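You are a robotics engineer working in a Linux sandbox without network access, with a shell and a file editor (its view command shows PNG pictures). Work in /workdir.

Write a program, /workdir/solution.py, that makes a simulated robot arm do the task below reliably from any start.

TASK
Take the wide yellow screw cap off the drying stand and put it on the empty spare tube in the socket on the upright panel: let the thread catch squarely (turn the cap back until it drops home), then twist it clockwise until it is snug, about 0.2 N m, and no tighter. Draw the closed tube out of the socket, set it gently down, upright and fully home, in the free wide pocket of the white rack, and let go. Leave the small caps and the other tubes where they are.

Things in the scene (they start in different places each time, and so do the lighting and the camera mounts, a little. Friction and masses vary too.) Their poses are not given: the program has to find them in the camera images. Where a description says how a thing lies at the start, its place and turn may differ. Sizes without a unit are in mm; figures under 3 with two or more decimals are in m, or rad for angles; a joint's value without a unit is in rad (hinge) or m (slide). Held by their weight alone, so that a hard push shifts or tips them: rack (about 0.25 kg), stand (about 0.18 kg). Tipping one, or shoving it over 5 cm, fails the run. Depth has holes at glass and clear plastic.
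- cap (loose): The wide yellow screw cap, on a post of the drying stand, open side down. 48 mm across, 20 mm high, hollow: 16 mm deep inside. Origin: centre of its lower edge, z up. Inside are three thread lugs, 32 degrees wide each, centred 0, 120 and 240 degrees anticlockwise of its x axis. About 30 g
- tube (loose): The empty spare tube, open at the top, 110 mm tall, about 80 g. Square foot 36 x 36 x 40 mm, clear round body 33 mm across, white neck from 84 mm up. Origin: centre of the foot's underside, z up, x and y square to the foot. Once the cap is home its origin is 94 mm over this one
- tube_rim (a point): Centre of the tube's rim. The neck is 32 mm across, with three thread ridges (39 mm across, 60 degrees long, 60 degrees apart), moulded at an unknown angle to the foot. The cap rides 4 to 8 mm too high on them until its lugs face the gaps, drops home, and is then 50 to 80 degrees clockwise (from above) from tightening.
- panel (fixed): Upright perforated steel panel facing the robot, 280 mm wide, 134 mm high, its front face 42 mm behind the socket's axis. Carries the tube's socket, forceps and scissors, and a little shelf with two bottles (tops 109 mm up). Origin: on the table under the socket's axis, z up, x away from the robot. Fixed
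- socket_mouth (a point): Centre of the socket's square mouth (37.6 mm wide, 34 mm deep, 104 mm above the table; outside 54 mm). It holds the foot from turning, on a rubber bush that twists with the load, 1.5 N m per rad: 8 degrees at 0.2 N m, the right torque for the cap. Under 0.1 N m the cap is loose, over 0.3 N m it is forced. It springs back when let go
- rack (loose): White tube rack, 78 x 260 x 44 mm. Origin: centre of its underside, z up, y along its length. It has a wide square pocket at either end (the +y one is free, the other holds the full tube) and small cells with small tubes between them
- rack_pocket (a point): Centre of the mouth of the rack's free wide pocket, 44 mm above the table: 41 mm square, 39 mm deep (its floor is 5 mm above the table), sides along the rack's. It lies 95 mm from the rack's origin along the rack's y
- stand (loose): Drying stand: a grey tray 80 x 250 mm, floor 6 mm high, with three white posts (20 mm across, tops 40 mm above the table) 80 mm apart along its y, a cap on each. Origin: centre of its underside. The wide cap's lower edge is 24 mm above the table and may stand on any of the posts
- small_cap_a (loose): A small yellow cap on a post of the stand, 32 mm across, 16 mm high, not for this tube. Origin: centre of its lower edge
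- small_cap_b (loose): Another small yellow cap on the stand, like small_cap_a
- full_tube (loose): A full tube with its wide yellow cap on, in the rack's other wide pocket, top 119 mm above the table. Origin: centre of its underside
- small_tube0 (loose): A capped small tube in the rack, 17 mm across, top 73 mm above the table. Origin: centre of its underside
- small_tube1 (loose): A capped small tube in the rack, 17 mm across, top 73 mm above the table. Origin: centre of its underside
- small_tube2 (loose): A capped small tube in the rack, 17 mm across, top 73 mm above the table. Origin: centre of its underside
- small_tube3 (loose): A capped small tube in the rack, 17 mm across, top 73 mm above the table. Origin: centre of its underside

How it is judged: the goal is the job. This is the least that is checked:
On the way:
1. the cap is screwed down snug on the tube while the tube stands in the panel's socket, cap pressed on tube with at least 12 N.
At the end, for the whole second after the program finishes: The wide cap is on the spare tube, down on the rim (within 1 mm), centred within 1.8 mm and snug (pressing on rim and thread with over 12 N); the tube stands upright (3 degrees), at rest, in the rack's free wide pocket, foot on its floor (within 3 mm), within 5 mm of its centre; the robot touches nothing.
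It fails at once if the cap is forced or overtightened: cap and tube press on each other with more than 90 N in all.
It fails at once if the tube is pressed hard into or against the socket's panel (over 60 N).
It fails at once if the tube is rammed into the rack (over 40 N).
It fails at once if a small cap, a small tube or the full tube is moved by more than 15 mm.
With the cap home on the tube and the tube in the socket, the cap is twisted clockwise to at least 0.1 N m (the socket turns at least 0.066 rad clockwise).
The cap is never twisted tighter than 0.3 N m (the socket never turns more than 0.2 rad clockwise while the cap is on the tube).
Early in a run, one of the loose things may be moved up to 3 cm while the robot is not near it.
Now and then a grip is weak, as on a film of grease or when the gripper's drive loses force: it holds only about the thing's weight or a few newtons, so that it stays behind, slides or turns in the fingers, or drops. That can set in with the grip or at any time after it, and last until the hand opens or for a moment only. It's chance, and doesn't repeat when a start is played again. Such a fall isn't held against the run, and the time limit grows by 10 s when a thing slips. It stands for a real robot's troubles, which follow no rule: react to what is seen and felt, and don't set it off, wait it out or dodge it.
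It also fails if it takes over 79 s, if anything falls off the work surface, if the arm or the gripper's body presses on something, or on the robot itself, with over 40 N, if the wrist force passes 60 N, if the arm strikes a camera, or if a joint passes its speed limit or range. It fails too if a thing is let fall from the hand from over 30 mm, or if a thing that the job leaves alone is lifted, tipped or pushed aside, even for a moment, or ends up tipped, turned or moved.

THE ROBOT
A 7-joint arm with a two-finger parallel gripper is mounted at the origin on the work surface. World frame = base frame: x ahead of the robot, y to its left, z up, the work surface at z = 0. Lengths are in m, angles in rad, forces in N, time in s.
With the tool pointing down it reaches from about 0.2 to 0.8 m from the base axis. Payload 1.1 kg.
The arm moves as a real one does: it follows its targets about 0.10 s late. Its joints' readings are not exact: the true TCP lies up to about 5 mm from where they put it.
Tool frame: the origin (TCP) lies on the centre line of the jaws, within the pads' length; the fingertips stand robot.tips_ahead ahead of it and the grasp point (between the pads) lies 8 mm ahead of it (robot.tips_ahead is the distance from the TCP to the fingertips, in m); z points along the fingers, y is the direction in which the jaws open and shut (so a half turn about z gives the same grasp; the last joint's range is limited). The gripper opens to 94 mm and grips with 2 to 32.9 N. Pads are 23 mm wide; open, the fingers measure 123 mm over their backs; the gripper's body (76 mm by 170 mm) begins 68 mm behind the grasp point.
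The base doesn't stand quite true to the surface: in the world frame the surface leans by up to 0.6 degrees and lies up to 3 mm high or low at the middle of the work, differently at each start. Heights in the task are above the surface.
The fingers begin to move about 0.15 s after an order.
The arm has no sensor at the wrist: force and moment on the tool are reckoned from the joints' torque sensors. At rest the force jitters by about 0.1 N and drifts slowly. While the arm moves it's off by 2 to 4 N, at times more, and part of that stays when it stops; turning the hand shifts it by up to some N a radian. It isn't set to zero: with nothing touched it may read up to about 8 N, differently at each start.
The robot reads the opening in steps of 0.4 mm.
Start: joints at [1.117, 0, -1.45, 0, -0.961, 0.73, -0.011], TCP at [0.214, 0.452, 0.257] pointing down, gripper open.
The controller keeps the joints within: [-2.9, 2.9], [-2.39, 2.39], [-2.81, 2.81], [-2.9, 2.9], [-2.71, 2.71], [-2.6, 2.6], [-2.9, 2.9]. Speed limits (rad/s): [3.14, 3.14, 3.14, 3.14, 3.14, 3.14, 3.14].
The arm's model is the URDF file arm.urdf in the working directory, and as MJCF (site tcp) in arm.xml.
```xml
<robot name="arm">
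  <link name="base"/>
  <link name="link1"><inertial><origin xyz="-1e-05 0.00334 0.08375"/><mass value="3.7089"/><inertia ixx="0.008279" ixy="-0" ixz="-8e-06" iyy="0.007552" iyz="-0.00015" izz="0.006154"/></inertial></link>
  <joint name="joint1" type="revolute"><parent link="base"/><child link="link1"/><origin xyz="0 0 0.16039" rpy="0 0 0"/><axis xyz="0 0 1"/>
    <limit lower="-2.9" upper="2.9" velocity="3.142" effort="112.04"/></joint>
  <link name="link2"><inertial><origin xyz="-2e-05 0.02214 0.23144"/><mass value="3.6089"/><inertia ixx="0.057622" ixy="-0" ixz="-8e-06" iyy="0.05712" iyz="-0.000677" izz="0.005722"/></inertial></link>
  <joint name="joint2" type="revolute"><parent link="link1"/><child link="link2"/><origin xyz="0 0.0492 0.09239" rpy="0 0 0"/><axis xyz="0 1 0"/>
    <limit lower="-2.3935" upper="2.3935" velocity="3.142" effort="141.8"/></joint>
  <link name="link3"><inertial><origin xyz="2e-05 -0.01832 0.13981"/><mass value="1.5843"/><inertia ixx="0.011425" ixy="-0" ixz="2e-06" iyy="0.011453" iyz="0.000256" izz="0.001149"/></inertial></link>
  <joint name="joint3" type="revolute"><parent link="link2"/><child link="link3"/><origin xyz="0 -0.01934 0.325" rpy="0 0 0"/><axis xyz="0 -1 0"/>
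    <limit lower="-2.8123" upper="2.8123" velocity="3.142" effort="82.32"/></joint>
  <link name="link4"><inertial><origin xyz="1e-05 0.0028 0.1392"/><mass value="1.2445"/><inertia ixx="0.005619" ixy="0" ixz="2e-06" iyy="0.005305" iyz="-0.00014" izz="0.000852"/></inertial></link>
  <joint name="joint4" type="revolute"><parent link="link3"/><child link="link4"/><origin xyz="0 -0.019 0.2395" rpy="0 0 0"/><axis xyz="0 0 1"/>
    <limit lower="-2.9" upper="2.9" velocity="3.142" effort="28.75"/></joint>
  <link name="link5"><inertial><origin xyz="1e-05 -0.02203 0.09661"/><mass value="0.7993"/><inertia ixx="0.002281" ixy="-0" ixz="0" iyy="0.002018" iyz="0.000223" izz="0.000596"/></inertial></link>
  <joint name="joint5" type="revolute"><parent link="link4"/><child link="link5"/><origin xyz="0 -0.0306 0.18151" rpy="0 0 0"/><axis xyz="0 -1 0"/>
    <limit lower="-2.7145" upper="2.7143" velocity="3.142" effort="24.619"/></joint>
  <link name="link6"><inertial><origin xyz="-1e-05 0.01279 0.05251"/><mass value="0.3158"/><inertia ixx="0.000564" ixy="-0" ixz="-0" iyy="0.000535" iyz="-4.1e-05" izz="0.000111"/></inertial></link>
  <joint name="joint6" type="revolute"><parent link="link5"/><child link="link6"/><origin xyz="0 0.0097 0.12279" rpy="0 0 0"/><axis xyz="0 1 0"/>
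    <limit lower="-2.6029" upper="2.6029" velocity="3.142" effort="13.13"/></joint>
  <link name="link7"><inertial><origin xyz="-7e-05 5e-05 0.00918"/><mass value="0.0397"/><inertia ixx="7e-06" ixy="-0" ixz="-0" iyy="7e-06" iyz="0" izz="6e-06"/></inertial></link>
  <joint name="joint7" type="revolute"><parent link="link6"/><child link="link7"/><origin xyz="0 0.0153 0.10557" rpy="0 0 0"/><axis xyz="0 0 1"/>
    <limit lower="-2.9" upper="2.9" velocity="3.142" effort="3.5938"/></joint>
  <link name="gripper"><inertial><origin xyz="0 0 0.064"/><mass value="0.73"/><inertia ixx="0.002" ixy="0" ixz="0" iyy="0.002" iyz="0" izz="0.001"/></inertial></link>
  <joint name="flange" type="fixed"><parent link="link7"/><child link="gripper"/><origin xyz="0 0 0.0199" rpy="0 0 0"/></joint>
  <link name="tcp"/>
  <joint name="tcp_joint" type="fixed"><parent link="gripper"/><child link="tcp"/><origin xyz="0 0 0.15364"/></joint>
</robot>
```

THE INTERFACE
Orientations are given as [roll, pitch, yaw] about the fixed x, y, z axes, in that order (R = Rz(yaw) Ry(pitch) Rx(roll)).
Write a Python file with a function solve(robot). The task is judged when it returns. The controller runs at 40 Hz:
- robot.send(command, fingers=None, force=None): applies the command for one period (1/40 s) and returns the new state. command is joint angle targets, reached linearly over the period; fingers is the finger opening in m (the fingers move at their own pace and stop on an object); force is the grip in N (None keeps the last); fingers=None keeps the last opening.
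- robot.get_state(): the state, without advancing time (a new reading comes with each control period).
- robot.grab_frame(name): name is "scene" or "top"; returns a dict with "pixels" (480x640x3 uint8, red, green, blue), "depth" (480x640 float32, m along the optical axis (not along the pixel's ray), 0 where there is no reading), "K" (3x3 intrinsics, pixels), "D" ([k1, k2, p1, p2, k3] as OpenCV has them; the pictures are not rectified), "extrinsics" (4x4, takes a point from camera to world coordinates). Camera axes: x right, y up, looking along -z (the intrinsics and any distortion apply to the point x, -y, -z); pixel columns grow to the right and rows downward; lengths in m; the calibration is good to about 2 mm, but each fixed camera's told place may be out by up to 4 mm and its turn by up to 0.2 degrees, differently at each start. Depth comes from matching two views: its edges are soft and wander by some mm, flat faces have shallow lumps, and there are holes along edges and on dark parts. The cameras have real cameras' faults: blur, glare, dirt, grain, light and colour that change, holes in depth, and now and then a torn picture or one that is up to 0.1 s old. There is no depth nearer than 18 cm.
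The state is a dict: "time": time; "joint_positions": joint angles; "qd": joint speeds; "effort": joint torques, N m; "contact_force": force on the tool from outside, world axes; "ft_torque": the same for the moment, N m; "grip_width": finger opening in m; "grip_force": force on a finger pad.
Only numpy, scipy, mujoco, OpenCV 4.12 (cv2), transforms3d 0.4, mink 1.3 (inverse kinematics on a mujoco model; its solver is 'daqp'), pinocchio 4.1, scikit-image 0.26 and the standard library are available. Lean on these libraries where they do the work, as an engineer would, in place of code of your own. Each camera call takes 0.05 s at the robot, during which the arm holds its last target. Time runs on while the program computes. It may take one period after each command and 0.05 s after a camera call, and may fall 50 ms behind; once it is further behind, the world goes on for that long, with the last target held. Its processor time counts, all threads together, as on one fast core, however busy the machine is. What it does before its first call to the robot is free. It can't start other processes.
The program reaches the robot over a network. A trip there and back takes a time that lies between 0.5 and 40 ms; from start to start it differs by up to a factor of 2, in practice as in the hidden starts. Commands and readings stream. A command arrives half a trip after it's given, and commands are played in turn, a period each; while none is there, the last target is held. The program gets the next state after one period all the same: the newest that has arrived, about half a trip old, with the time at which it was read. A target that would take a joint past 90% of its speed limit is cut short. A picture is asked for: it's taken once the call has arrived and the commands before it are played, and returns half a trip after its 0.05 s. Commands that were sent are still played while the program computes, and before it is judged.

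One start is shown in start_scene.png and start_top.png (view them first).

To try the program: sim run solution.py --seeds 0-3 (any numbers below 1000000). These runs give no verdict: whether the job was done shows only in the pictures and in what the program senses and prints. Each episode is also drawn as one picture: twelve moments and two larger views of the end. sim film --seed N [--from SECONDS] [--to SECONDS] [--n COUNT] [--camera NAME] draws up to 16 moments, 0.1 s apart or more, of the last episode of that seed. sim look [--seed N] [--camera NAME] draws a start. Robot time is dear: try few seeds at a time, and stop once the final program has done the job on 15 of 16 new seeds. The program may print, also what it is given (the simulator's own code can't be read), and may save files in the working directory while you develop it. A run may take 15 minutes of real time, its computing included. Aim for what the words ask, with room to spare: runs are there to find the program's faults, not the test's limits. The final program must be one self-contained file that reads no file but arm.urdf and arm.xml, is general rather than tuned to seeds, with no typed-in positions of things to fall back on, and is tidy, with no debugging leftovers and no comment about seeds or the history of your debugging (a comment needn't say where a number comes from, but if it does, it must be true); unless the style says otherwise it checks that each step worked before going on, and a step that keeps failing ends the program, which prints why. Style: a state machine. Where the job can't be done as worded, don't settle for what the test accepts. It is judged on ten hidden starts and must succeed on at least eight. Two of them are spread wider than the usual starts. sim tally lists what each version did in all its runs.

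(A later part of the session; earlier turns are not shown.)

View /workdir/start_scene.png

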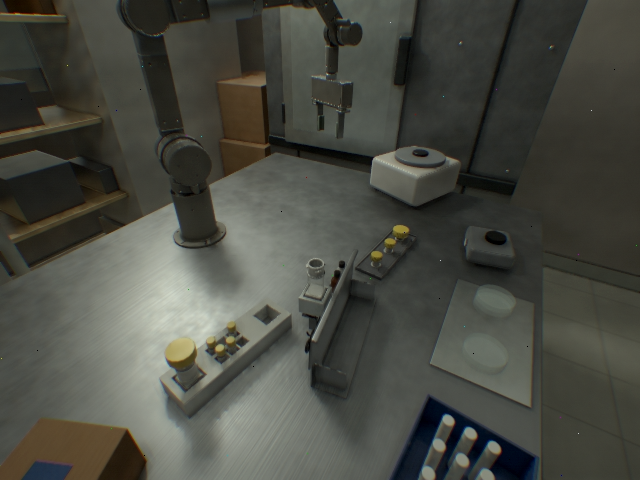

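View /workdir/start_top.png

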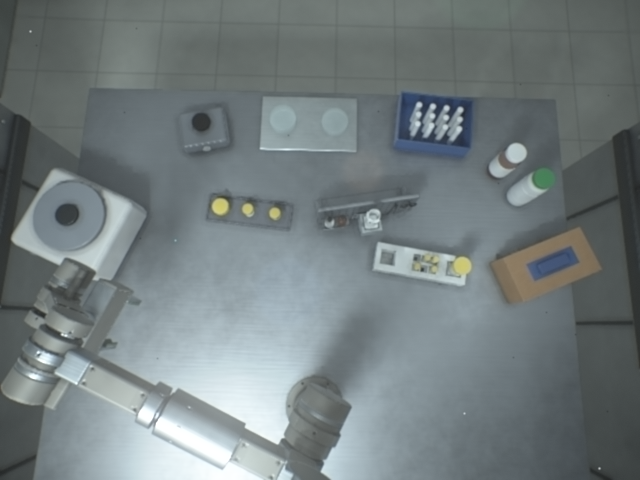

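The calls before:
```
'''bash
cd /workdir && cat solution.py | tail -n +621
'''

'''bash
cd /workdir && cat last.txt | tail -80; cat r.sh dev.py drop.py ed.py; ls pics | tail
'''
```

```text
        seat, zero = self.goal[2], self.push(6)
        while self.position()[2] < seat + distance:
            if self.grip_is_weak() or zero - self.push() > 20:
                self.move_to_z(seat)
                return False
            moving = self.position()[2] > seat + 0.002  # the joints break loose one by one
            self.step((0, 0, (speed if moving else 0.012) * PERIOD))
        return True

    def press(self, depth):
        """Hold the target this far below the hand: the arm's own give makes the force."""
        self.goal = np.r_[self.goal[:2], self.position()[2] - depth]

    def twist(self, angle, steps=1, rise=0.0):
        """Turn about the held cap's axis, which may lie a little off the hand's."""
        for _ in range(steps):
            orbit = (pointing_down(self.yaw) - pointing_down(self.yaw + angle / steps)) @ self.cap_in_hand
            self.step(orbit + [0, 0, rise / steps], angle / steps)

    def set_fingers(self, opening, force=GRIP_FORCE):
        """Open or close, and wait until the fingers have stopped."""
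        self.holding = False
        self.step(fingers=opening, force=force)
        widths = deque(maxlen=5)
        self.wait(0.25)
        for _ in range(60):
            self.step()
            widths.append(self.state["grip_width"])
            if len(widths) == widths.maxlen and np.ptp(widths) < 0.0005:
                break

    def grip_cap(self):
        """Close the fingers; says whether they hold something as wide as the cap."""
        self.set_fingers(0.0)
        self.holding = abs(self.state["grip_width"] - 2 * CAP_R) < 0.004
        return self.holding


# ---------------------------------------------------------------- the job

class Job:
    """The state machine. Each state is a method that returns the next state or raises StepFailed.

    survey > find_cap > approach_cap > take_cap > bring_cap > lower_cap > catch_thread > tighten
    > regrip_cap > draw_tube > bring_tube > insert_tube > let_go.
    A weak grip leads to a fresh one; a fall leads to find_lost and, if need be, stand_tube_up.
    """

    TRIES = 5

    def __init__(self, robot):
        self.robot, self.arm = robot, Arm(robot)
        self.cameras, self.registration, self.gauge = {}, None, None
        self.rim_xy = self.panel_yaw = self.rack = None
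        self.cap_xy = self.cap_top = None   # where the cap was last seen at rest
        self.foot_xy = None                 # of a tube that lies on the table
        self.obstacles = np.empty((0, 3))   # x, y, height
        self.foot_yaw = None                # while the tube stands
        self.foot_yaw_in_hand = None        # while it is carried: the foot's yaw less the hand's
        self.foot_offset = np.zeros(2)      # how far the carried foot hangs from under the cap
        self.push_zero = 0.0
        self.turned = 0.0                   # clockwise, since the cap dropped home
        self.snug = False

    def run(self):
        state, failures = self.survey, Counter()
        while state:
            self.say(state.__name__)
            try:
                state = state()
                continue
            except GripLost:
                failure = StepFailed("the cap slipped out of the fingers", self.find_lost)
            except StepFailed as error:
                failure = error
            self.say(f"{state.__name__} failed: {failure}")
            failures[state.__name__] += 1
            if failure.state is None or failures[state.__name__] >= self.TRIES:
                self.say(f"giving up: {failure}")
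                return
            state = failure.state
        self.say("done")

    def say(self, text):
        print(f"{self.arm.state['time']:5.1f} s  {text}")

    # ---- geometry

    @property
    def pocket(self):
        return rack_point(self.rack, POCKET_Y)

    def point(self, xy, height):
        return self.cameras["scene"].at_height(xy, height)

    def height_of(self, point):
        return point[2] - self.point(point[:2], 0)[2]

    def grip_height(self, cap_top):
        """The TCP's height with the pads square on an upright cap."""
        return max(cap_top - CAP_H - 0.006, 0.004) + self.robot.tips_ahead

    def hand_for_cap(self, xy, top):
        """Where the TCP must be for the held cap's top to be at xy and that height."""
        return self.point(xy, top) - pointing_down(self.arm.yaw) @ self.arm.cap_in_hand

    def held_cap(self):
        """Centre and top height of the held cap, going by the arm."""
        top = self.arm.position() + pointing_down(self.arm.yaw) @ self.arm.cap_in_hand
        return top[:2], self.height_of(top)

    def above_home(self):
        return self.held_cap()[1] - CAP_HOME_H

    def viewing_yaws(self, xy):
        """Yaws at which the scene camera sees two faces of the housing and between the fingers."""
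        low, high = yaw_range(xy)
        sight = bearing(self.cameras["scene"].sight(xy))
        yaws = (sight + np.pi * np.arange(-3, 3)[:, None] + np.radians([-35, 35])).ravel()
        return yaws[(yaws > low) & (yaws < high)]

    def viewing_yaw(self, xy, near):
        return min(self.viewing_yaws(xy), key=lambda yaw: abs(yaw - near))

    def working_yaw(self):
        """A viewing yaw at the socket from which the wrist has room to turn both ways."""
        least = yaw_range(self.rim_xy)[0] + np.radians(100)
        return min(yaw for yaw in self.viewing_yaws(self.rim_xy) if yaw > least)

    def search_pattern(self, xy, step):
        """Offsets to try: none, then along the scene camera's line of sight, where it sees worst, then the rest."""
        along = step * self.cameras["scene"].sight(xy)
        return [np.zeros(2)] + [rot2(angle) @ along for angle in np.radians([0, 180, 60, 240, 120, 300])]

    def clearance(self, xy, tcp_height, yaw):
        """How far, up to 20 mm, the open hand stays from the other things when it comes down at xy."""
        local = (self.obstacles[:, :2] - xy) @ pointing_down(yaw)[:2, :2]
        others = np.linalg.norm(local, axis=1) > CAP_R + 0.018
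        housing = (0, 0), (0.024, 0.087), 0.06  # centre, half size, underside's height over the TCP
        bracket = (-0.04, 0), (0.02, 0.018), 0.055
        fingers = (0, 0), (0.013, OPENING / 2 + 0.016), -self.robot.tips_ahead
        least = 0.02
        for centre, half, underside in (housing, bracket, fingers):
            tall = local[others & (self.obstacles[:, 2] > tcp_height + underside - 0.003)]
            least = np.linalg.norm(np.maximum(abs(tall - centre) - half, 0), axis=1).min(initial=least)
        return least

    def clearest_yaw(self, xy, tcp_height, yaws):
        """Of the yaws that the wrist allows, the one with room to spare that takes the least turning."""
        low, high = yaw_range(xy)
        return max((yaw for yaw in yaws if low < yaw < high),
                   key=lambda yaw: self.clearance(xy, tcp_height, yaw) - 0.002 * abs(yaw - self.arm.yaw))

    # ---- looking

    def look(self, name, count=4):
        frames = [self.robot.grab_frame(name) for _ in range(count)]
        if name not in self.cameras:
            self.cameras[name] = Camera(frames[0])
        return View(self.cameras[name], frames)

    def read_socket(self, count):
        return [self.gauge.read(self.robot.grab_frame("scene")) for _ in range(count)]

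    def calibrate_hand(self):
        """Measure where the hand really is; returns the scene camera's view."""
        self.arm.settle()
        scene = self.look("scene", 5)
        self.arm.step()
        self.arm.correct(fit_housing(scene, *self.arm.pose_by_joints(), self.arm.shift))
        self.say(f"DBG shift {self.arm.shift*1e3}")
        return scene

    def measure_cap_in_hand(self, scene):
        """Allow for a cap that was gripped off centre or has slid. The camera's word counts for less from afar."""
        xy, top = self.held_cap()
        found = cap_top_near(scene, xy, top, 0.025)
        if found is None:
            self.say("the held cap is hidden from the camera")
            return
        doubt = 0.003 * np.sum((scene.camera.origin - self.arm.position()) ** 2)
        slid = found[1] - top
        self.say(f"DBG held dz {slid*1e3:.1f} doubt {doubt*1e3:.1f}")
        slid *= slid ** 2 / (slid ** 2 + doubt ** 2)
        seen_xy, share = fit_cap(scene, xy, top + slid, reach=0.01)
        slip = np.r_[seen_xy - xy, slid] @ pointing_down(self.arm.yaw)
        self.say(f"DBG held tool {slip*1e3} {share:.2f}")
        sideways = 0.75 if share > 0.4 and not self.snug else 0.0  # under a tube it is the foot that is measured
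        self.arm.cap_in_hand = self.arm.cap_in_hand + slip * [sideways, 0, 1]

    def measure_rack(self, top, scene):
        """The rack's pose from whichever cameras see enough of it, or None."""
        pose, share = find_rack(top), 0.0
        if pose is not None:
            pose, share = fit_rack(top, pose)
        self.say(f"DBG rack share {share:.2f}")
        if share > 0.5:
            pose = self.registration.pose(pose)
            second, share = fit_rack(scene, pose, 0.003)
            return (pose + second) / 2 if share > 0.6 else pose
        pose = find_rack(scene)
        if pose is not None:
            pose, share = fit_rack(scene, pose, 0.008)
            if share > 0.6:
                return pose
        return None

    def update_rack(self, top, scene):
        """Keep the first, unobstructed measurement unless the rack has been moved since."""
        pose = self.measure_rack(top, scene)
        if pose is None:
            self.say("the rack is hidden: going by where it was last seen")
            return
        pose[2] -= np.pi * np.round((pose[2] - self.rack[2]) / np.pi)
        moved = np.linalg.norm(rack_point(pose, POCKET_Y) - self.pocket)
        self.say(f"DBG rack moved {moved*1e3:.1f}")
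        if moved > 0.002 or abs(pose[2] - self.rack[2]) > 0.02:
            self.say(f"the rack has moved {1000 * moved:.0f} mm")
            self.rack = pose

    def loose_yellow(self, top):
        """The yellow things in the top view other than the rack's own tubes: (xy, top height, width) of each."""
        def in_rack(xy, height, _):
            x, y = (self.registration.point(xy) - self.rack[:2]) @ rot2(self.rack[2])
            return (height > RACK_H + 0.008 and abs(x) < RACK_HALF[0] + 0.015
                    and -RACK_HALF[1] - 0.015 < y < POCKET_Y - 0.03)

        return [thing for thing in yellow_things(top) if not in_rack(*thing)]

    def locate_cap(self, top):
        """Note where the wide cap stands in the top view, and what is round it; says whether it was seen."""
        caps = [(xy, height) for xy, height, width in self.loose_yellow(top)
                if 0.038 < width < 0.06 and (height > CLOSED_TUBE_H - 0.01) == self.snug]
        if not caps:
            return False
        xy, height = min(caps, key=lambda cap: 0 if self.cap_xy is None else np.linalg.norm(cap[0] - self.cap_xy))
        if height < CAP_H - 0.005:
            raise StepFailed("the cap lies open side up, and the hand cannot turn it over")
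        usual = min((CAP_H, CAP_ON_STAND_H, CLOSED_TUBE_H, TUBE_IN_RACK_H), key=lambda usual: abs(usual - height))
        self.cap_top = usual if abs(usual - height) < (0.007 if usual == CAP_ON_STAND_H else 0.003) else height
        self.cap_xy = self.registration.point(fit_cap(top, xy, self.cap_top)[0])
        self.say(f"DBG cap at {self.cap_xy*1e3} {height*1e3:.1f}")
        self.note_obstacles(top)
        return True

    def note_obstacles(self, top):
        tall = top.bench & (top.height > 0.016) & (top.height < 0.2)
        self.obstacles = np.c_[self.registration.point(top.points[tall][:, :2]), top.height[tall]]

    # ---- moving

    def rise(self, height=TRAVEL_H):
        if self.height_of(self.arm.goal) < height - 0.003:
            self.arm.move_to_z(self.point(self.arm.goal[:2], height)[2])

    def grip(self, cap_top):
        """Close on an upright cap whose top is at that height; says whether it is held."""
        held = self.arm.grip_cap()
        self.arm.cap_in_hand = np.array([0, 0, self.height_of(self.arm.position()) - cap_top])
        return held

    def hover_and_calibrate(self, xy, top, yaw):
        """Come as low over a thing as leaves room to turn, calibrate there, and turn to yaw; returns the view."""
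        viewing, height = self.viewing_yaw(xy, yaw), top + self.robot.tips_ahead + 0.025
        while height < TRAVEL_H and min(self.clearance(xy, height, y) for y in np.linspace(viewing, yaw, 5)) < 0.012:
            height += 0.02
        self.arm.move(self.point(xy, TRAVEL_H), viewing)
        self.arm.move(self.point(xy, height))
        scene = self.calibrate_hand()
        self.arm.move(self.point(xy, height), yaw)
        return scene

    def come_down(self, xy, top, tcp_height):
        """Lower the open fingers round a thing; says whether they got there freely."""
        arm = self.arm
        arm.move(self.point(xy, top + self.robot.tips_ahead + 0.012))
        arm.wait(0.1)
        zero = arm.push(4)
        return not (arm.lower(self.point(xy, tcp_height + 0.008)[2], 0.04, 7, zero)
                    or arm.lower(self.point(xy, tcp_height)[2], 0.015, 7, zero))

    def follow_press(self, press):
        """The vertical step that keeps the cap pressed down with about `press` newtons."""
        speed = np.clip(0.003 * (self.arm.push() - self.push_zero - press), -0.02, 0.03)
        lead = self.arm.goal[2] - self.arm.position()[2]
        return np.clip(speed * PERIOD, -0.007 - lead, 0.005 - lead)

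    def turn_until_socket_stirs(self, unloaded, may_turn):
        """Quick clockwise steps, a frame after each; the readings are added to the unloaded ones."""
        while may_turn():
            self.arm.press(PRESS_DEPTH)
            self.arm.twist(-np.radians(2.7), 4)
            reading = self.read_socket(1)[0]
            stirred = self.gauge.change(reading, unloaded) > STIR_TWIST
            unloaded.append(reading)
            if stirred:
                return

    def creep_to_snug(self, unloaded, may_turn):
        """Small steps with a good look after each; returns False if the socket turns out to be slack."""
        arm, bite = self.arm, None
        while may_turn():
            arm.press(PRESS_DEPTH)
            arm.wait(0.12)
            reading = np.median(self.read_socket(4), 0)
            seen = self.gauge.change(reading, unloaded)
            self.say(f"DBG   creep {np.degrees(arm.yaw):.1f} {np.degrees(reading-np.median(unloaded,0))}")
            if seen < BITE_TWIST:
                unloaded.append(reading)
                bite = None
                if seen < STIR_TWIST:
                    return False
            else:
                bite = bite or (arm.yaw, seen)
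            reckoned = bite[1] + SOCKET_SHARE * (bite[0] - arm.yaw) if bite else seen
            to_go = SNUG_TWIST - max((seen + reckoned) / 2, max(seen, reckoned) - np.radians(1))
            if to_go < np.radians(0.35):
< truncated lines 318-371 >
...= self.clearest_yaw(xy, self.grip_height(top), self.arm.yaw + np.radians(np.arange(-180, 180, 10)))
        self.say(f"DBG clearance {self.clearance(xy, self.grip_height(top), yaw)} turn {yaw-self.arm.yaw}")
        if self.clearance(xy, self.grip_height(top), yaw) == 0:
            raise StepFailed("there is no room for the hand round the cap", self.find_cap)
        scene = self.hover_and_calibrate(xy, top, yaw)
        found = cap_top_near(scene, xy, top, 0.02)
        if found is not None:
            seen_xy, share = fit_cap(scene, found[0], top, reach=0.012)
            self.say(f"DBG cap S-T {(seen_xy-xy)*1e3} {share:.2f} {found[1]*1e3:.1f}")
            if share > 0.6 and np.linalg.norm(seen_xy - xy) > 0.008:
                raise StepFailed("the cap has been moved", self.find_cap)
        if self.snug:
            outline = foot_outline(scene.camera.sight(xy) @ rot2(self.foot_yaw), top - CLOSED_TUBE_H)
            pose, share = fit_outline(scene, scene.rgb, outline, np.r_[xy, self.foot_yaw], 0.003, turn=0.35)
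            self.say(f"DBG foot yaw {np.degrees([self.foot_yaw,pose[2]])} {share}")
            self.foot_yaw = pose[2] if share > 0.7 and self.foot_xy is None else self.foot_yaw
        if not self.come_down(xy, top, self.grip_height(top)):
            raise StepFailed("the fingers met something on the way down", self.find_cap)
        return self.take_cap

    def take_cap(self):
        """Grip the cap and lift it off what it rests on; a snug cap brings its tube along."""
        arm = self.arm
        if not self.grip(self.cap_top):
            arm.set_fingers(OPENING)
            raise StepFailed("the fingers did not close on the cap", self.find_cap)
        if not arm.lift_out(0.014, 0.05):
            arm.set_fingers(OPENING)
            arm.move_to_z(arm.goal[2] + 0.008)
            arm.ease_down(self.point(self.cap_xy, self.grip_height(self.cap_top)))
            raise StepFailed("the grip on the cap is weak", self.take_cap)
        if self.snug:
            self.foot_yaw_in_hand = self.foot_yaw - arm.yaw
            return self.bring_tube
        return self.bring_cap

    def bring_cap(self):
        """Carry the cap to just over the tube's rim."""
        self.rise()
        self.arm.move(self.point(self.rim_xy, TRAVEL_H), self.working_yaw())
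        self.arm.move(self.hand_for_cap(self.rim_xy, RIM_H + CAP_H + 0.018))
        self.measure_cap_in_hand(self.calibrate_hand())
        self.arm.move(self.hand_for_cap(self.rim_xy, RIM_H + CAP_H + 0.006))
        return self.lower_cap

    def lower_cap(self):
        """Lower the cap over the neck until it rests on the thread, or is home."""
        arm = self.arm
        for offset in self.search_pattern(self.rim_xy, 0.0025):
            arm.move(self.hand_for_cap(self.rim_xy + offset, RIM_H + CAP_H + 0.003))
            arm.wait(0.15)
            self.push_zero = arm.push(6)
            arm.lower(self.hand_for_cap(self.rim_xy, CAP_HOME_H - 0.004)[2], 0.012, 4, self.push_zero)
            arm.wait(0.3)
            self.say(f"DBG rest {self.above_home()*1e3:.1f}")
            if self.above_home() < 0.0105:
                return self.catch_thread
            self.say("the cap is standing on the rim: trying beside it")
            arm.move_to_z(arm.position()[2] + 0.006)
        raise StepFailed("the cap does not go over the neck", self.bring_cap)

    def catch_thread(self):
        """Press lightly and turn the cap back until it drops home."""
        arm = self.arm
        last_yaw = min(yaw_range(self.rim_xy)[1], arm.yaw + np.radians(150))
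        first = highest = self.above_home()
        unloaded, looked_at = self.read_socket(3), arm.yaw
        while self.above_home() > max(0.002, highest - 0.005):
            if arm.grip_is_weak():
                raise StepFailed("the grip on the cap is weak", self.regrip_cap)
            if arm.yaw > last_yaw:
                raise StepFailed("the cap did not drop home", self.regrip_cap)
            riding = arm.push() - self.push_zero > 2.5
            arm.twist(np.radians(25 if riding else 4) * PERIOD, rise=self.follow_press(6))
            highest = max(highest, self.above_home())
            # A cap that was home after all does not climb: its lugs meet the ridges' ends and wind the socket back.
            if highest < min(first + 0.001, 0.0045) and arm.yaw > looked_at + np.radians(4):
                looked_at = arm.yaw
                back=self.gauge.change(self.read_socket(1)[0], unloaded);self.say(f"DBG back {np.degrees(back):.1f}")
                if back < -SNUG_TWIST:
                    raise StepFailed("the cap will not turn back", self.regrip_cap)
        arm.lower(self.hand_for_cap(self.rim_xy, CAP_HOME_H - 0.004)[2], 0.012, 3, self.push_zero)
        self.say(f"DBG home {self.above_home()*1e3:.1f} from {highest*1e3:.1f}")
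        if not -0.002 < self.above_home() < 0.003:
            raise StepFailed("the cap has slid in the fingers or caught halfway", self.regrip_cap)
        self.turned = 0.0
        return self.tighten

    def tighten(self):
        """Twist clockwise until the socket has yielded by the snug angle, and let go.

        The felt torque drifts by as much as the snug torque while the arm moves, so the camera is the
        gauge, with the hand's own turn since the thread bit as a second opinion. The socket's spring
        back as the fingers open then confirms that the load was real.
        """
        arm, start = self.arm, self.arm.yaw
        last_yaw = max(yaw_range(self.rim_xy)[0], start - np.radians(115))

        def may_turn():
            return arm.yaw > last_yaw and not arm.grip_is_weak() and self.above_home() > -0.004

        unloaded = deque(self.read_socket(5), maxlen=12)
        while may_turn():
            self.turn_until_socket_stirs(unloaded, may_turn)
            if self.creep_to_snug(unloaded, may_turn):
                break
        self.turned += start - arm.yaw

        arm.wait(0.15)
        loaded = np.median(self.read_socket(4), 0)
        arm.set_fingers(OPENING)
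        torque, sprung_back = (SOCKET_STIFFNESS * self.gauge.change(loaded, without_load)
                               for without_load in (unloaded, self.read_socket(4)))
        self.say(f"turned {np.degrees(start - arm.yaw):.0f} degrees to {torque:.2f} N m "
                 f"({sprung_back:.2f} N m by the socket's spring back)")
        if min(torque, sprung_back) < 0.55 * SNUG_TORQUE or torque + sprung_back < 1.5 * SNUG_TORQUE:
            raise StepFailed("the cap is not snug yet", self.regrip_cap)
        if self.turned < np.radians(40):
            self.turned = np.inf  # if it binds again from a fresh, square grip, it is truly tight
            raise StepFailed("the cap bound so early that it may be cross-threaded", self.regrip_cap)
        self.snug = True
        return self.regrip_cap

    def regrip_cap(self):
        """Let go of the cap on the tube, see how high it sits, and take a fresh, centred grip."""
        arm = self.arm
        arm.press(0)
        if arm.state["grip_width"] < OPENING - 0.005:
            arm.set_fingers(OPENING)
        yaw = self.viewing_yaw(self.rim_xy, arm.yaw) if self.snug else self.working_yaw()
        arm.move(self.point(self.rim_xy, self.grip_height(CAP_HOME_H) + 0.018), yaw)
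        scene = self.calibrate_hand()
        found = cap_top_near(scene, self.rim_xy, CAP_HOME_H + 0.005, 0.02)
        if found is None:
            raise StepFailed("the cap is not on the tube", self.find_lost)
        home = found[1] < CAP_HOME_H + 0.0028
        self.say(f"DBG cap on tube dz {(found[1]-CAP_HOME_H)*1e3:.1f}")
        self.snug = self.snug and home
        if self.snug:
            self.update_rack(self.look("top"), scene)
        top = CAP_HOME_H if home else found[1]
        arm.ease_down(self.point(self.rim_xy, self.grip_height(top)))
        self.push_zero = arm.push(6)
        if not self.grip(top):
            raise StepFailed("the fingers did not close on the cap", self.regrip_cap)
        if self.snug:
            return self.draw_tube
        return self.tighten if home else self.catch_thread

    def draw_tube(self):
        """Lift the closed tube straight out of the socket."""
        self.foot_yaw_in_hand = self.panel_yaw - self.arm.yaw
        if not self.arm.lift_out(0.028, 0.04):
            raise StepFailed("the tube does not come with the hand", self.regrip_cap)
        return self.bring_tube

    def bring_tube(self):
        """Carry the tube over the free pocket, square to it, and see where its foot hangs."""
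        arm = self.arm
        square = self.rack[2] - self.foot_yaw_in_hand + np.pi / 2 * np.arange(-12, 12)
        yaw = self.clearest_yaw(self.pocket, self.grip_height(TUBE_IN_RACK_H), square)
        self.rise(PANEL_H + CLOSED_TUBE_H + arm.cap_in_hand[2] + 0.015)
        arm.move(np.r_[self.pocket, arm.goal[2]], yaw)
        arm.move(self.hand_for_cap(self.pocket, RACK_H + CLOSED_TUBE_H + 0.035))
        scene = self.calibrate_hand()
        if len(neck_near(scene, self.rim_xy)) > 80:
            self.snug = False
            raise StepFailed("the cap came away without the tube", self.bring_cap)
        self.measure_cap_in_hand(scene)
        xy, top = self.held_cap()
        self.foot_offset = fit_foot_offset(scene, xy, top - CLOSED_TUBE_H, self.rack[2])
        return self.insert_tube

    def insert_tube(self):
        """Lower the foot into the pocket until it stands on the floor."""
        arm = self.arm

        def hand(foot_height, offset=0.0):
            return self.hand_for_cap(self.pocket + offset - self.foot_offset, foot_height + CLOSED_TUBE_H)

        for offset in self.search_pattern(self.pocket, 0.003):
            arm.move(hand(RACK_H + 0.008, offset))
            arm.wait(0.1)
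            zero = arm.push(6)
            if not arm.lower(hand(RACK_H - 0.006)[2], 0.012, 3.5, zero):
                break
            self.say("the foot met the pocket's edge: trying beside it")
            arm.move_to_z(arm.position()[2] + 0.008)
        else:
            self.rise(PANEL_H + CLOSED_TUBE_H)
            self.update_rack(self.look("top"), self.look("scene"))
            raise StepFailed("the foot does not go into the pocket", self.bring_tube)

        if not arm.lower(hand(POCKET_FLOOR_H + 0.008)[2], 0.025, 6, zero):
            arm.lower(hand(POCKET_FLOOR_H - 0.005)[2], 0.008, 3, arm.push(8))
        self.say(f"DBG foot {(self.held_cap()[1]-TUBE_IN_RACK_H)*1e3:.1f}")
        found = cap_top_near(self.look("scene"), self.pocket, TUBE_IN_RACK_H + 0.015, 0.035)
        if found is not None and found[1] > self.held_cap()[1] + 0.015:
            arm.cap_in_hand[2] -= found[1] - self.held_cap()[1]
            raise StepFailed("the tube has slid up in the fingers", self.bring_tube)
        if min(self.held_cap()[1], np.inf if found is None else found[1]) > TUBE_IN_RACK_H + 0.005:
            arm.move_to_z(hand(RACK_H + 0.008)[2], speed=0.05)
            raise StepFailed("the foot stuck above the pocket's floor", self.bring_tube)
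        return self.let_go

    def let_go(self):
        """Open, back off, and see that the tube stands home in the pocket."""
        self.arm.press(0)
        self.arm.set_fingers(OPENING)
        self.rise(0.2)
        found = cap_top_near(self.look("scene"), self.pocket, TUBE_IN_RACK_H, 0.02)
        if found is None or abs(found[1] - TUBE_IN_RACK_H) > 0.005:
            raise StepFailed("the tube is not seen home in the pocket", self.find_lost)
        self.say(f"DBG final dz {(found[1]-TUBE_IN_RACK_H)*1e3:.1f}")
        return None

    def find_lost(self):
        """Find out where the cap, or the closed tube, has ended up."""
        arm, self.cap_xy, self.foot_xy = self.arm, self.arm.goal[:2], None
        if self.snug:
            self.foot_yaw = arm.yaw + self.foot_yaw_in_hand
        arm.set_fingers(OPENING)
        self.rise()
        scene = self.look("scene")
        if cap_top_near(scene, self.rim_xy, CAP_HOME_H + 0.004, 0.012) is not None:
            arm.move(self.point(self.rim_xy, TRAVEL_H), self.working_yaw())
            return self.regrip_cap

        side = bearing(self.cap_xy)
        for swing in np.copysign(1, side) * np.array([min(abs(side) - 0.9, -0.6), 1.15]):
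            aside = rot2(swing) @ [0.4, 0]
            arm.move(self.point(aside, TRAVEL_H), yaw_range(aside).mean())
            arm.wait(0.1)
            top = self.look("top")
            self.update_rack(top, scene)
            if self.locate_cap(top):
                in_pocket = np.linalg.norm(self.cap_xy - self.pocket) < 0.008 and self.cap_top < TUBE_IN_RACK_H + 0.005
                return None if self.snug and in_pocket else self.approach_cap
            for xy, height, _ in self.loose_yellow(top) if self.snug else []:
                foot = find_lying_foot(top, xy) if abs(height - 2 * CAP_R) < 0.009 else None
                self.say(f"DBG lying? {xy*1e3} {height*1e3:.0f} {foot}")
                if foot is not None:
                    self.cap_xy, self.foot_xy = self.registration.point(np.array([xy, foot]))
                    self.note_obstacles(top)
                    return self.stand_tube_up
        raise StepFailed("the cap is nowhere to be seen in a pose that the hand can take it from")

    def stand_tube_up(self):
        """Hold the fallen tube's cap so lightly that it pivots, and swing it up over the edge of its foot."""
        arm = self.arm
        self.foot_yaw = bearing(self.foot_xy - self.cap_xy)
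        along = rot2(self.foot_yaw)[:, 0]
        length, tcp_height = CLOSED_TUBE_H - CAP_H / 2, CAP_R + GRASP_AHEAD
        cap = (self.cap_xy + self.foot_xy - along * (length - FOOT_H / 2)) / 2
        yaw = self.clearest_yaw(cap, tcp_height, self.foot_yaw + np.pi * np.arange(-3, 3))
        radius = np.hypot(length, FOOT_HALF)
        start, end = np.arcsin(CAP_R / radius), np.pi / 2 + np.arcsin(FOOT_HALF / radius)
        edge = cap + along * radius * np.cos(start)
        angles = start + (end - start) * minimum_jerk(3.0)
        path = self.point(edge - np.outer(radius * np.cos(angles), along), (radius - 0.002) * np.sin(angles) + GRASP_AHEAD)
        if min(self.clearance(point[:2], self.height_of(point), yaw) for point in path[::10]) == 0:
            raise StepFailed("the tube lies where there is no room for the hand")

        self.hover_and_calibrate(cap, 2 * CAP_R, yaw)
        if not self.come_down(cap, 2 * CAP_R, tcp_height):
            raise StepFailed("the fingers met something on the way down", self.find_lost)
        arm.set_fingers(0.0, PIVOT_FORCE)
        zero = arm.push(6)
        for point in path:
            if abs(arm.push() - zero) > 15:
                raise StepFailed("the tube is caught on something", self.find_lost)
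            arm.step(point - arm.goal)
        arm.wait(0.3)
        arm.set_fingers(OPENING)
        self.cap_xy = edge + along * FOOT_HALF
        return self.find_cap


def solve(robot):
    Job(robot).run()
```

```text
     26.1 s  regrip_cap
     28.4 s  DBG shift [ 1.5 -1.9 -2.1]
     28.4 s  DBG cap on tube dz -0.1 dxy [ 0.4 -1.3] 1.00
     28.4 s  DBG rack T-S [-0.3 -0. ] 0.89
     28.4 s  DBG rack moved 0.3
     30.1 s  draw_tube
     31.3 s  bring_tube
     34.2 s  DBG shift [ 0.1 -0.4 -2.9]
     34.2 s  DBG held dz 0.9 dxy(tool) [ 1.1 -1.2] 0.77
    DBG foot across 2.1 along rgb -0.9 depth -3.0 1.0 211
     34.2 s  DBG offset [1. 2.]
     34.2 s  insert_tube
     34.8 s  DBG err [-0.7  0.3 -0.8]
     38.0 s  DBG foot -0.0
     38.0 s  DBG pre -0.45390152931214234
     38.0 s  let_go
     39.5 s  DBG final dz -0.1 dxy [-1.3 -0.8] 1.00
     39.5 s  done
     41.9 s  DBG rack T-S [-1.   1.3] 0.85
    CHECK cap-pocket (top cam) [ 0.1 -1.3] rack moved [-0.4  0.8  0.2]
    log 209352
    WEAK []
seed 19: ran (49.25 s, 0.39 s of it while the program computed)
  peaks (forces smoothed over 0.04 s; joint_speed as a share of its limit): {'wrist_N': 14.48, 'joint_speed': 0.48}
  printed:
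      0.0 s  survey
      0.0 s  DBG reg [[0.8, -0.8], [-0.2, -0.1], [0.0, 0.2], [-0.4, -0.6], [0.2, 0.4], [-0.3, 0.7]]
      0.0 s  DBG rack T-S [-0.3  0. ] 0.84
      0.0 s  find_cap
      2.3 s  pick_cap
      5.4 s  DBG shift [-3.  -1.2  0.3]
      5.4 s  DBG cap S-T [0.4 0.5] 1.00 43.4
      5.4 s  DBG clearance 0.02 turn 0.0
      8.6 s  bring_cap
     13.2 s  DBG shift [-4.8 -1.3  0.3]
     13.2 s  DBG held dz -0.2 dxy(tool) [-3.9 -1.3] 0.81
     13.6 s  lower_cap
     15.7 s  DBG rest 7.0
     15.7 s  catch_thread
     17.5 s  DBG home 0.3
     17.5 s  tighten
     25.8 s  DBG -0.1 0.5 2.1 [8.1: [ 0.7  0.5 -0.7]] 0.9 1.0 0.8 0.3 0.9 0.3 2.3 [29.5: [0.2 0.4 0.8]] 0.0 0.0 0.6 0.3 0.3 0.3 0.0 -0.0 0.7 2.2 [59.0: [1.1 1.  0.9]] 2.1 [64.2: [2.9 2.2 2.5]] [66.7: [4.7 4.5 4.5]] [69.2: [6.  5.4 3.5]] [71.7: [7.2 6.7 5.8]] [72.4: [8.1 7.3 5.2]]
     27.1 s  torque on the cap 0.19 N m, by the socket's spring back 0.23 N m
     27.1 s  regrip_cap
     29.5 s  DBG shift [-2.9 -0.3 -0.3]
     29.5 s  DBG cap on tube dz -0.8 dxy [ 0.1 -0.4] 1.00
     29.5 s  DBG rack T-S [0. 0.] 0.84
     29.5 s  DBG rack moved 0.1
     31.2 s  draw_tube
     31.8 s  draw_tube failed: the tube does not come with the hand
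     31.8 s  regrip_cap
     33.6 s  DBG shift [-2.9 -0.7 -0.6]
     33.6 s  DBG cap on tube dz -0.6 dxy [-0.1 -0.3] 0.98
     33.6 s  DBG rack T-S [-0.2 -0. ] 0.83
     33.6 s  DBG rack moved 0.0
     35.2 s  draw_tube
     36.4 s  bring_tube
     39.6 s  DBG shift [-4.1  0.3  0.4]
     39.6 s  DBG held dz -0.2 dxy(tool) [ 0.  -0.9] 0.69
    DBG foot across 3.0 along rgb -1.7 depth -4.0 0.983739837398374 307
     39.6 s  DBG offset [0.9 3.3]
     39.6 s  insert_tube
     40.2 s  DBG err [-0.7  0.1 -0.9]
     43.3 s  DBG foot 0.8
     43.3 s  DBG pre 0.4043606519699011
     43.3 s  let_go
     44.9 s  DBG final dz 0.3 dxy [-1.9 -2.3] 1.00
     44.9 s  done
     47.2 s  DBG rack T-S [-0.3  1.7] 0.75
    CHECK cap-pocket (top cam) [-0.4 -1.2] rack moved [-0.1  0.4  0.2]
    log 225215
    WEAK [(31.3, 2.1, 'draw_tube')]
seed 13 drawn, picture: /workdir/pics/film_57_13.png
seed 14 drawn, picture: /workdir/pics/film_57_14.png
seed 15 drawn, picture: /workdir/pics/film_57_15.png
seed 16 drawn, picture: /workdir/pics/film_57_16.png
seed 17 drawn, picture: /workdir/pics/film_57_17.png
seed 18 drawn, picture: /workdir/pics/film_57_18.png
seed 19 drawn, picture: /workdir/pics/film_57_19.png
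7 run
sim run dev.py --seeds $1 | tee last.txt | grep -v "DBG \(reg\|rack\|err\|clear\|shift\)" | grep -v "s  [a-z_]*$" | grep -v "printed\|drawn"
import sys,pickle,os,numpy as np
sys.path.insert(0,'/workdir')
import solution as S
np.set_printoptions(precision=1,suppress=True)
def solve(robot,hook=None):
    job=S.Job(robot);arm=job.arm;log=[];tag=['',0];step=arm.step;say=job.say;look=job.look;shots=[]
    def st(*a,**k):
        if hook: k=hook(job,tag,k)
        try: step(*a,**k)
        finally: log.append(dict(arm.state,cmd=arm.goal.copy(),cyaw=arm.yaw,p=arm.position(),yaw=S.bearing(arm.pose_by_joints()[1][:,0]),tag=tag[0]))
    def sy(t):
        if ' ' not in t: tag[:]=t,arm.state['time']
        say(t)
    def lk(name,*a):
        v=look(name,*a)
        if tag[0] in('find_lost','find_cap') and name=='top': shots.append(v)
        return v
    arm.step=st;job.say=sy;job.look=lk
    try: job.run()
    finally:
        key='%d'%(abs(job.cameras['top'].origin[0])*1e6)
        pickle.dump(log,open(f'data/log_{key}.pkl','wb'));print('log',key)
        g=[l['grip_force'] for l in log];print('WEAK',[(round(log[i]['time'],1),round(g[i+6],1),log[i]['tag']) for i in range(1,len(g)-8) if g[i-1]>=25.5>g[i] and g[i+6]>.3])
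        if hook: pickle.dump(shots[-1],open(f'data/v_{key}.pkl','wb'))
import sys;sys.path.insert(0,'/workdir')
import dev
state,delay=open('drop.txt').read().split();n=[0]
def hook(job,tag,k):
    if n[0]==0 and tag[0]==state and job.arm.state['time']-tag[1]>float(delay): n[0]=1;print('FORCED DROP');return dict(fingers=.052)
    if n[0]:
        n[0]+=1
        if n[0]==9: return dict(fingers=0.)
    return k
def solve(robot): dev.solve(robot,hook)
import re
class Ed:
    def __init__(s): s.s=open('solution.py').read()
    def rep(s,a,b):
        assert a in s.s,a
        s.s=s.s.replace(a,b)
    def method(s,name,new):
        m=re.search(r'    def %s\(.*?(?=\n    def |\n\n\n|\n    # ----)'%name,s.s,re.S);assert m,name
        s.s=s.s[:m.start()]+new.rstrip('\n')+('\n' if s.s[m.end():m.end()+3]!='\n\n\n' else '')+s.s[m.end():]
    def save(s): open('solution.py','w').write(s.s)
film_50_10.png
film_57_13.png
film_57_14.png
film_57_15.png
film_57_16.png
film_57_17.png
film_57_18.png
film_57_19.png
film_58_20.png
part_0_4.png
```

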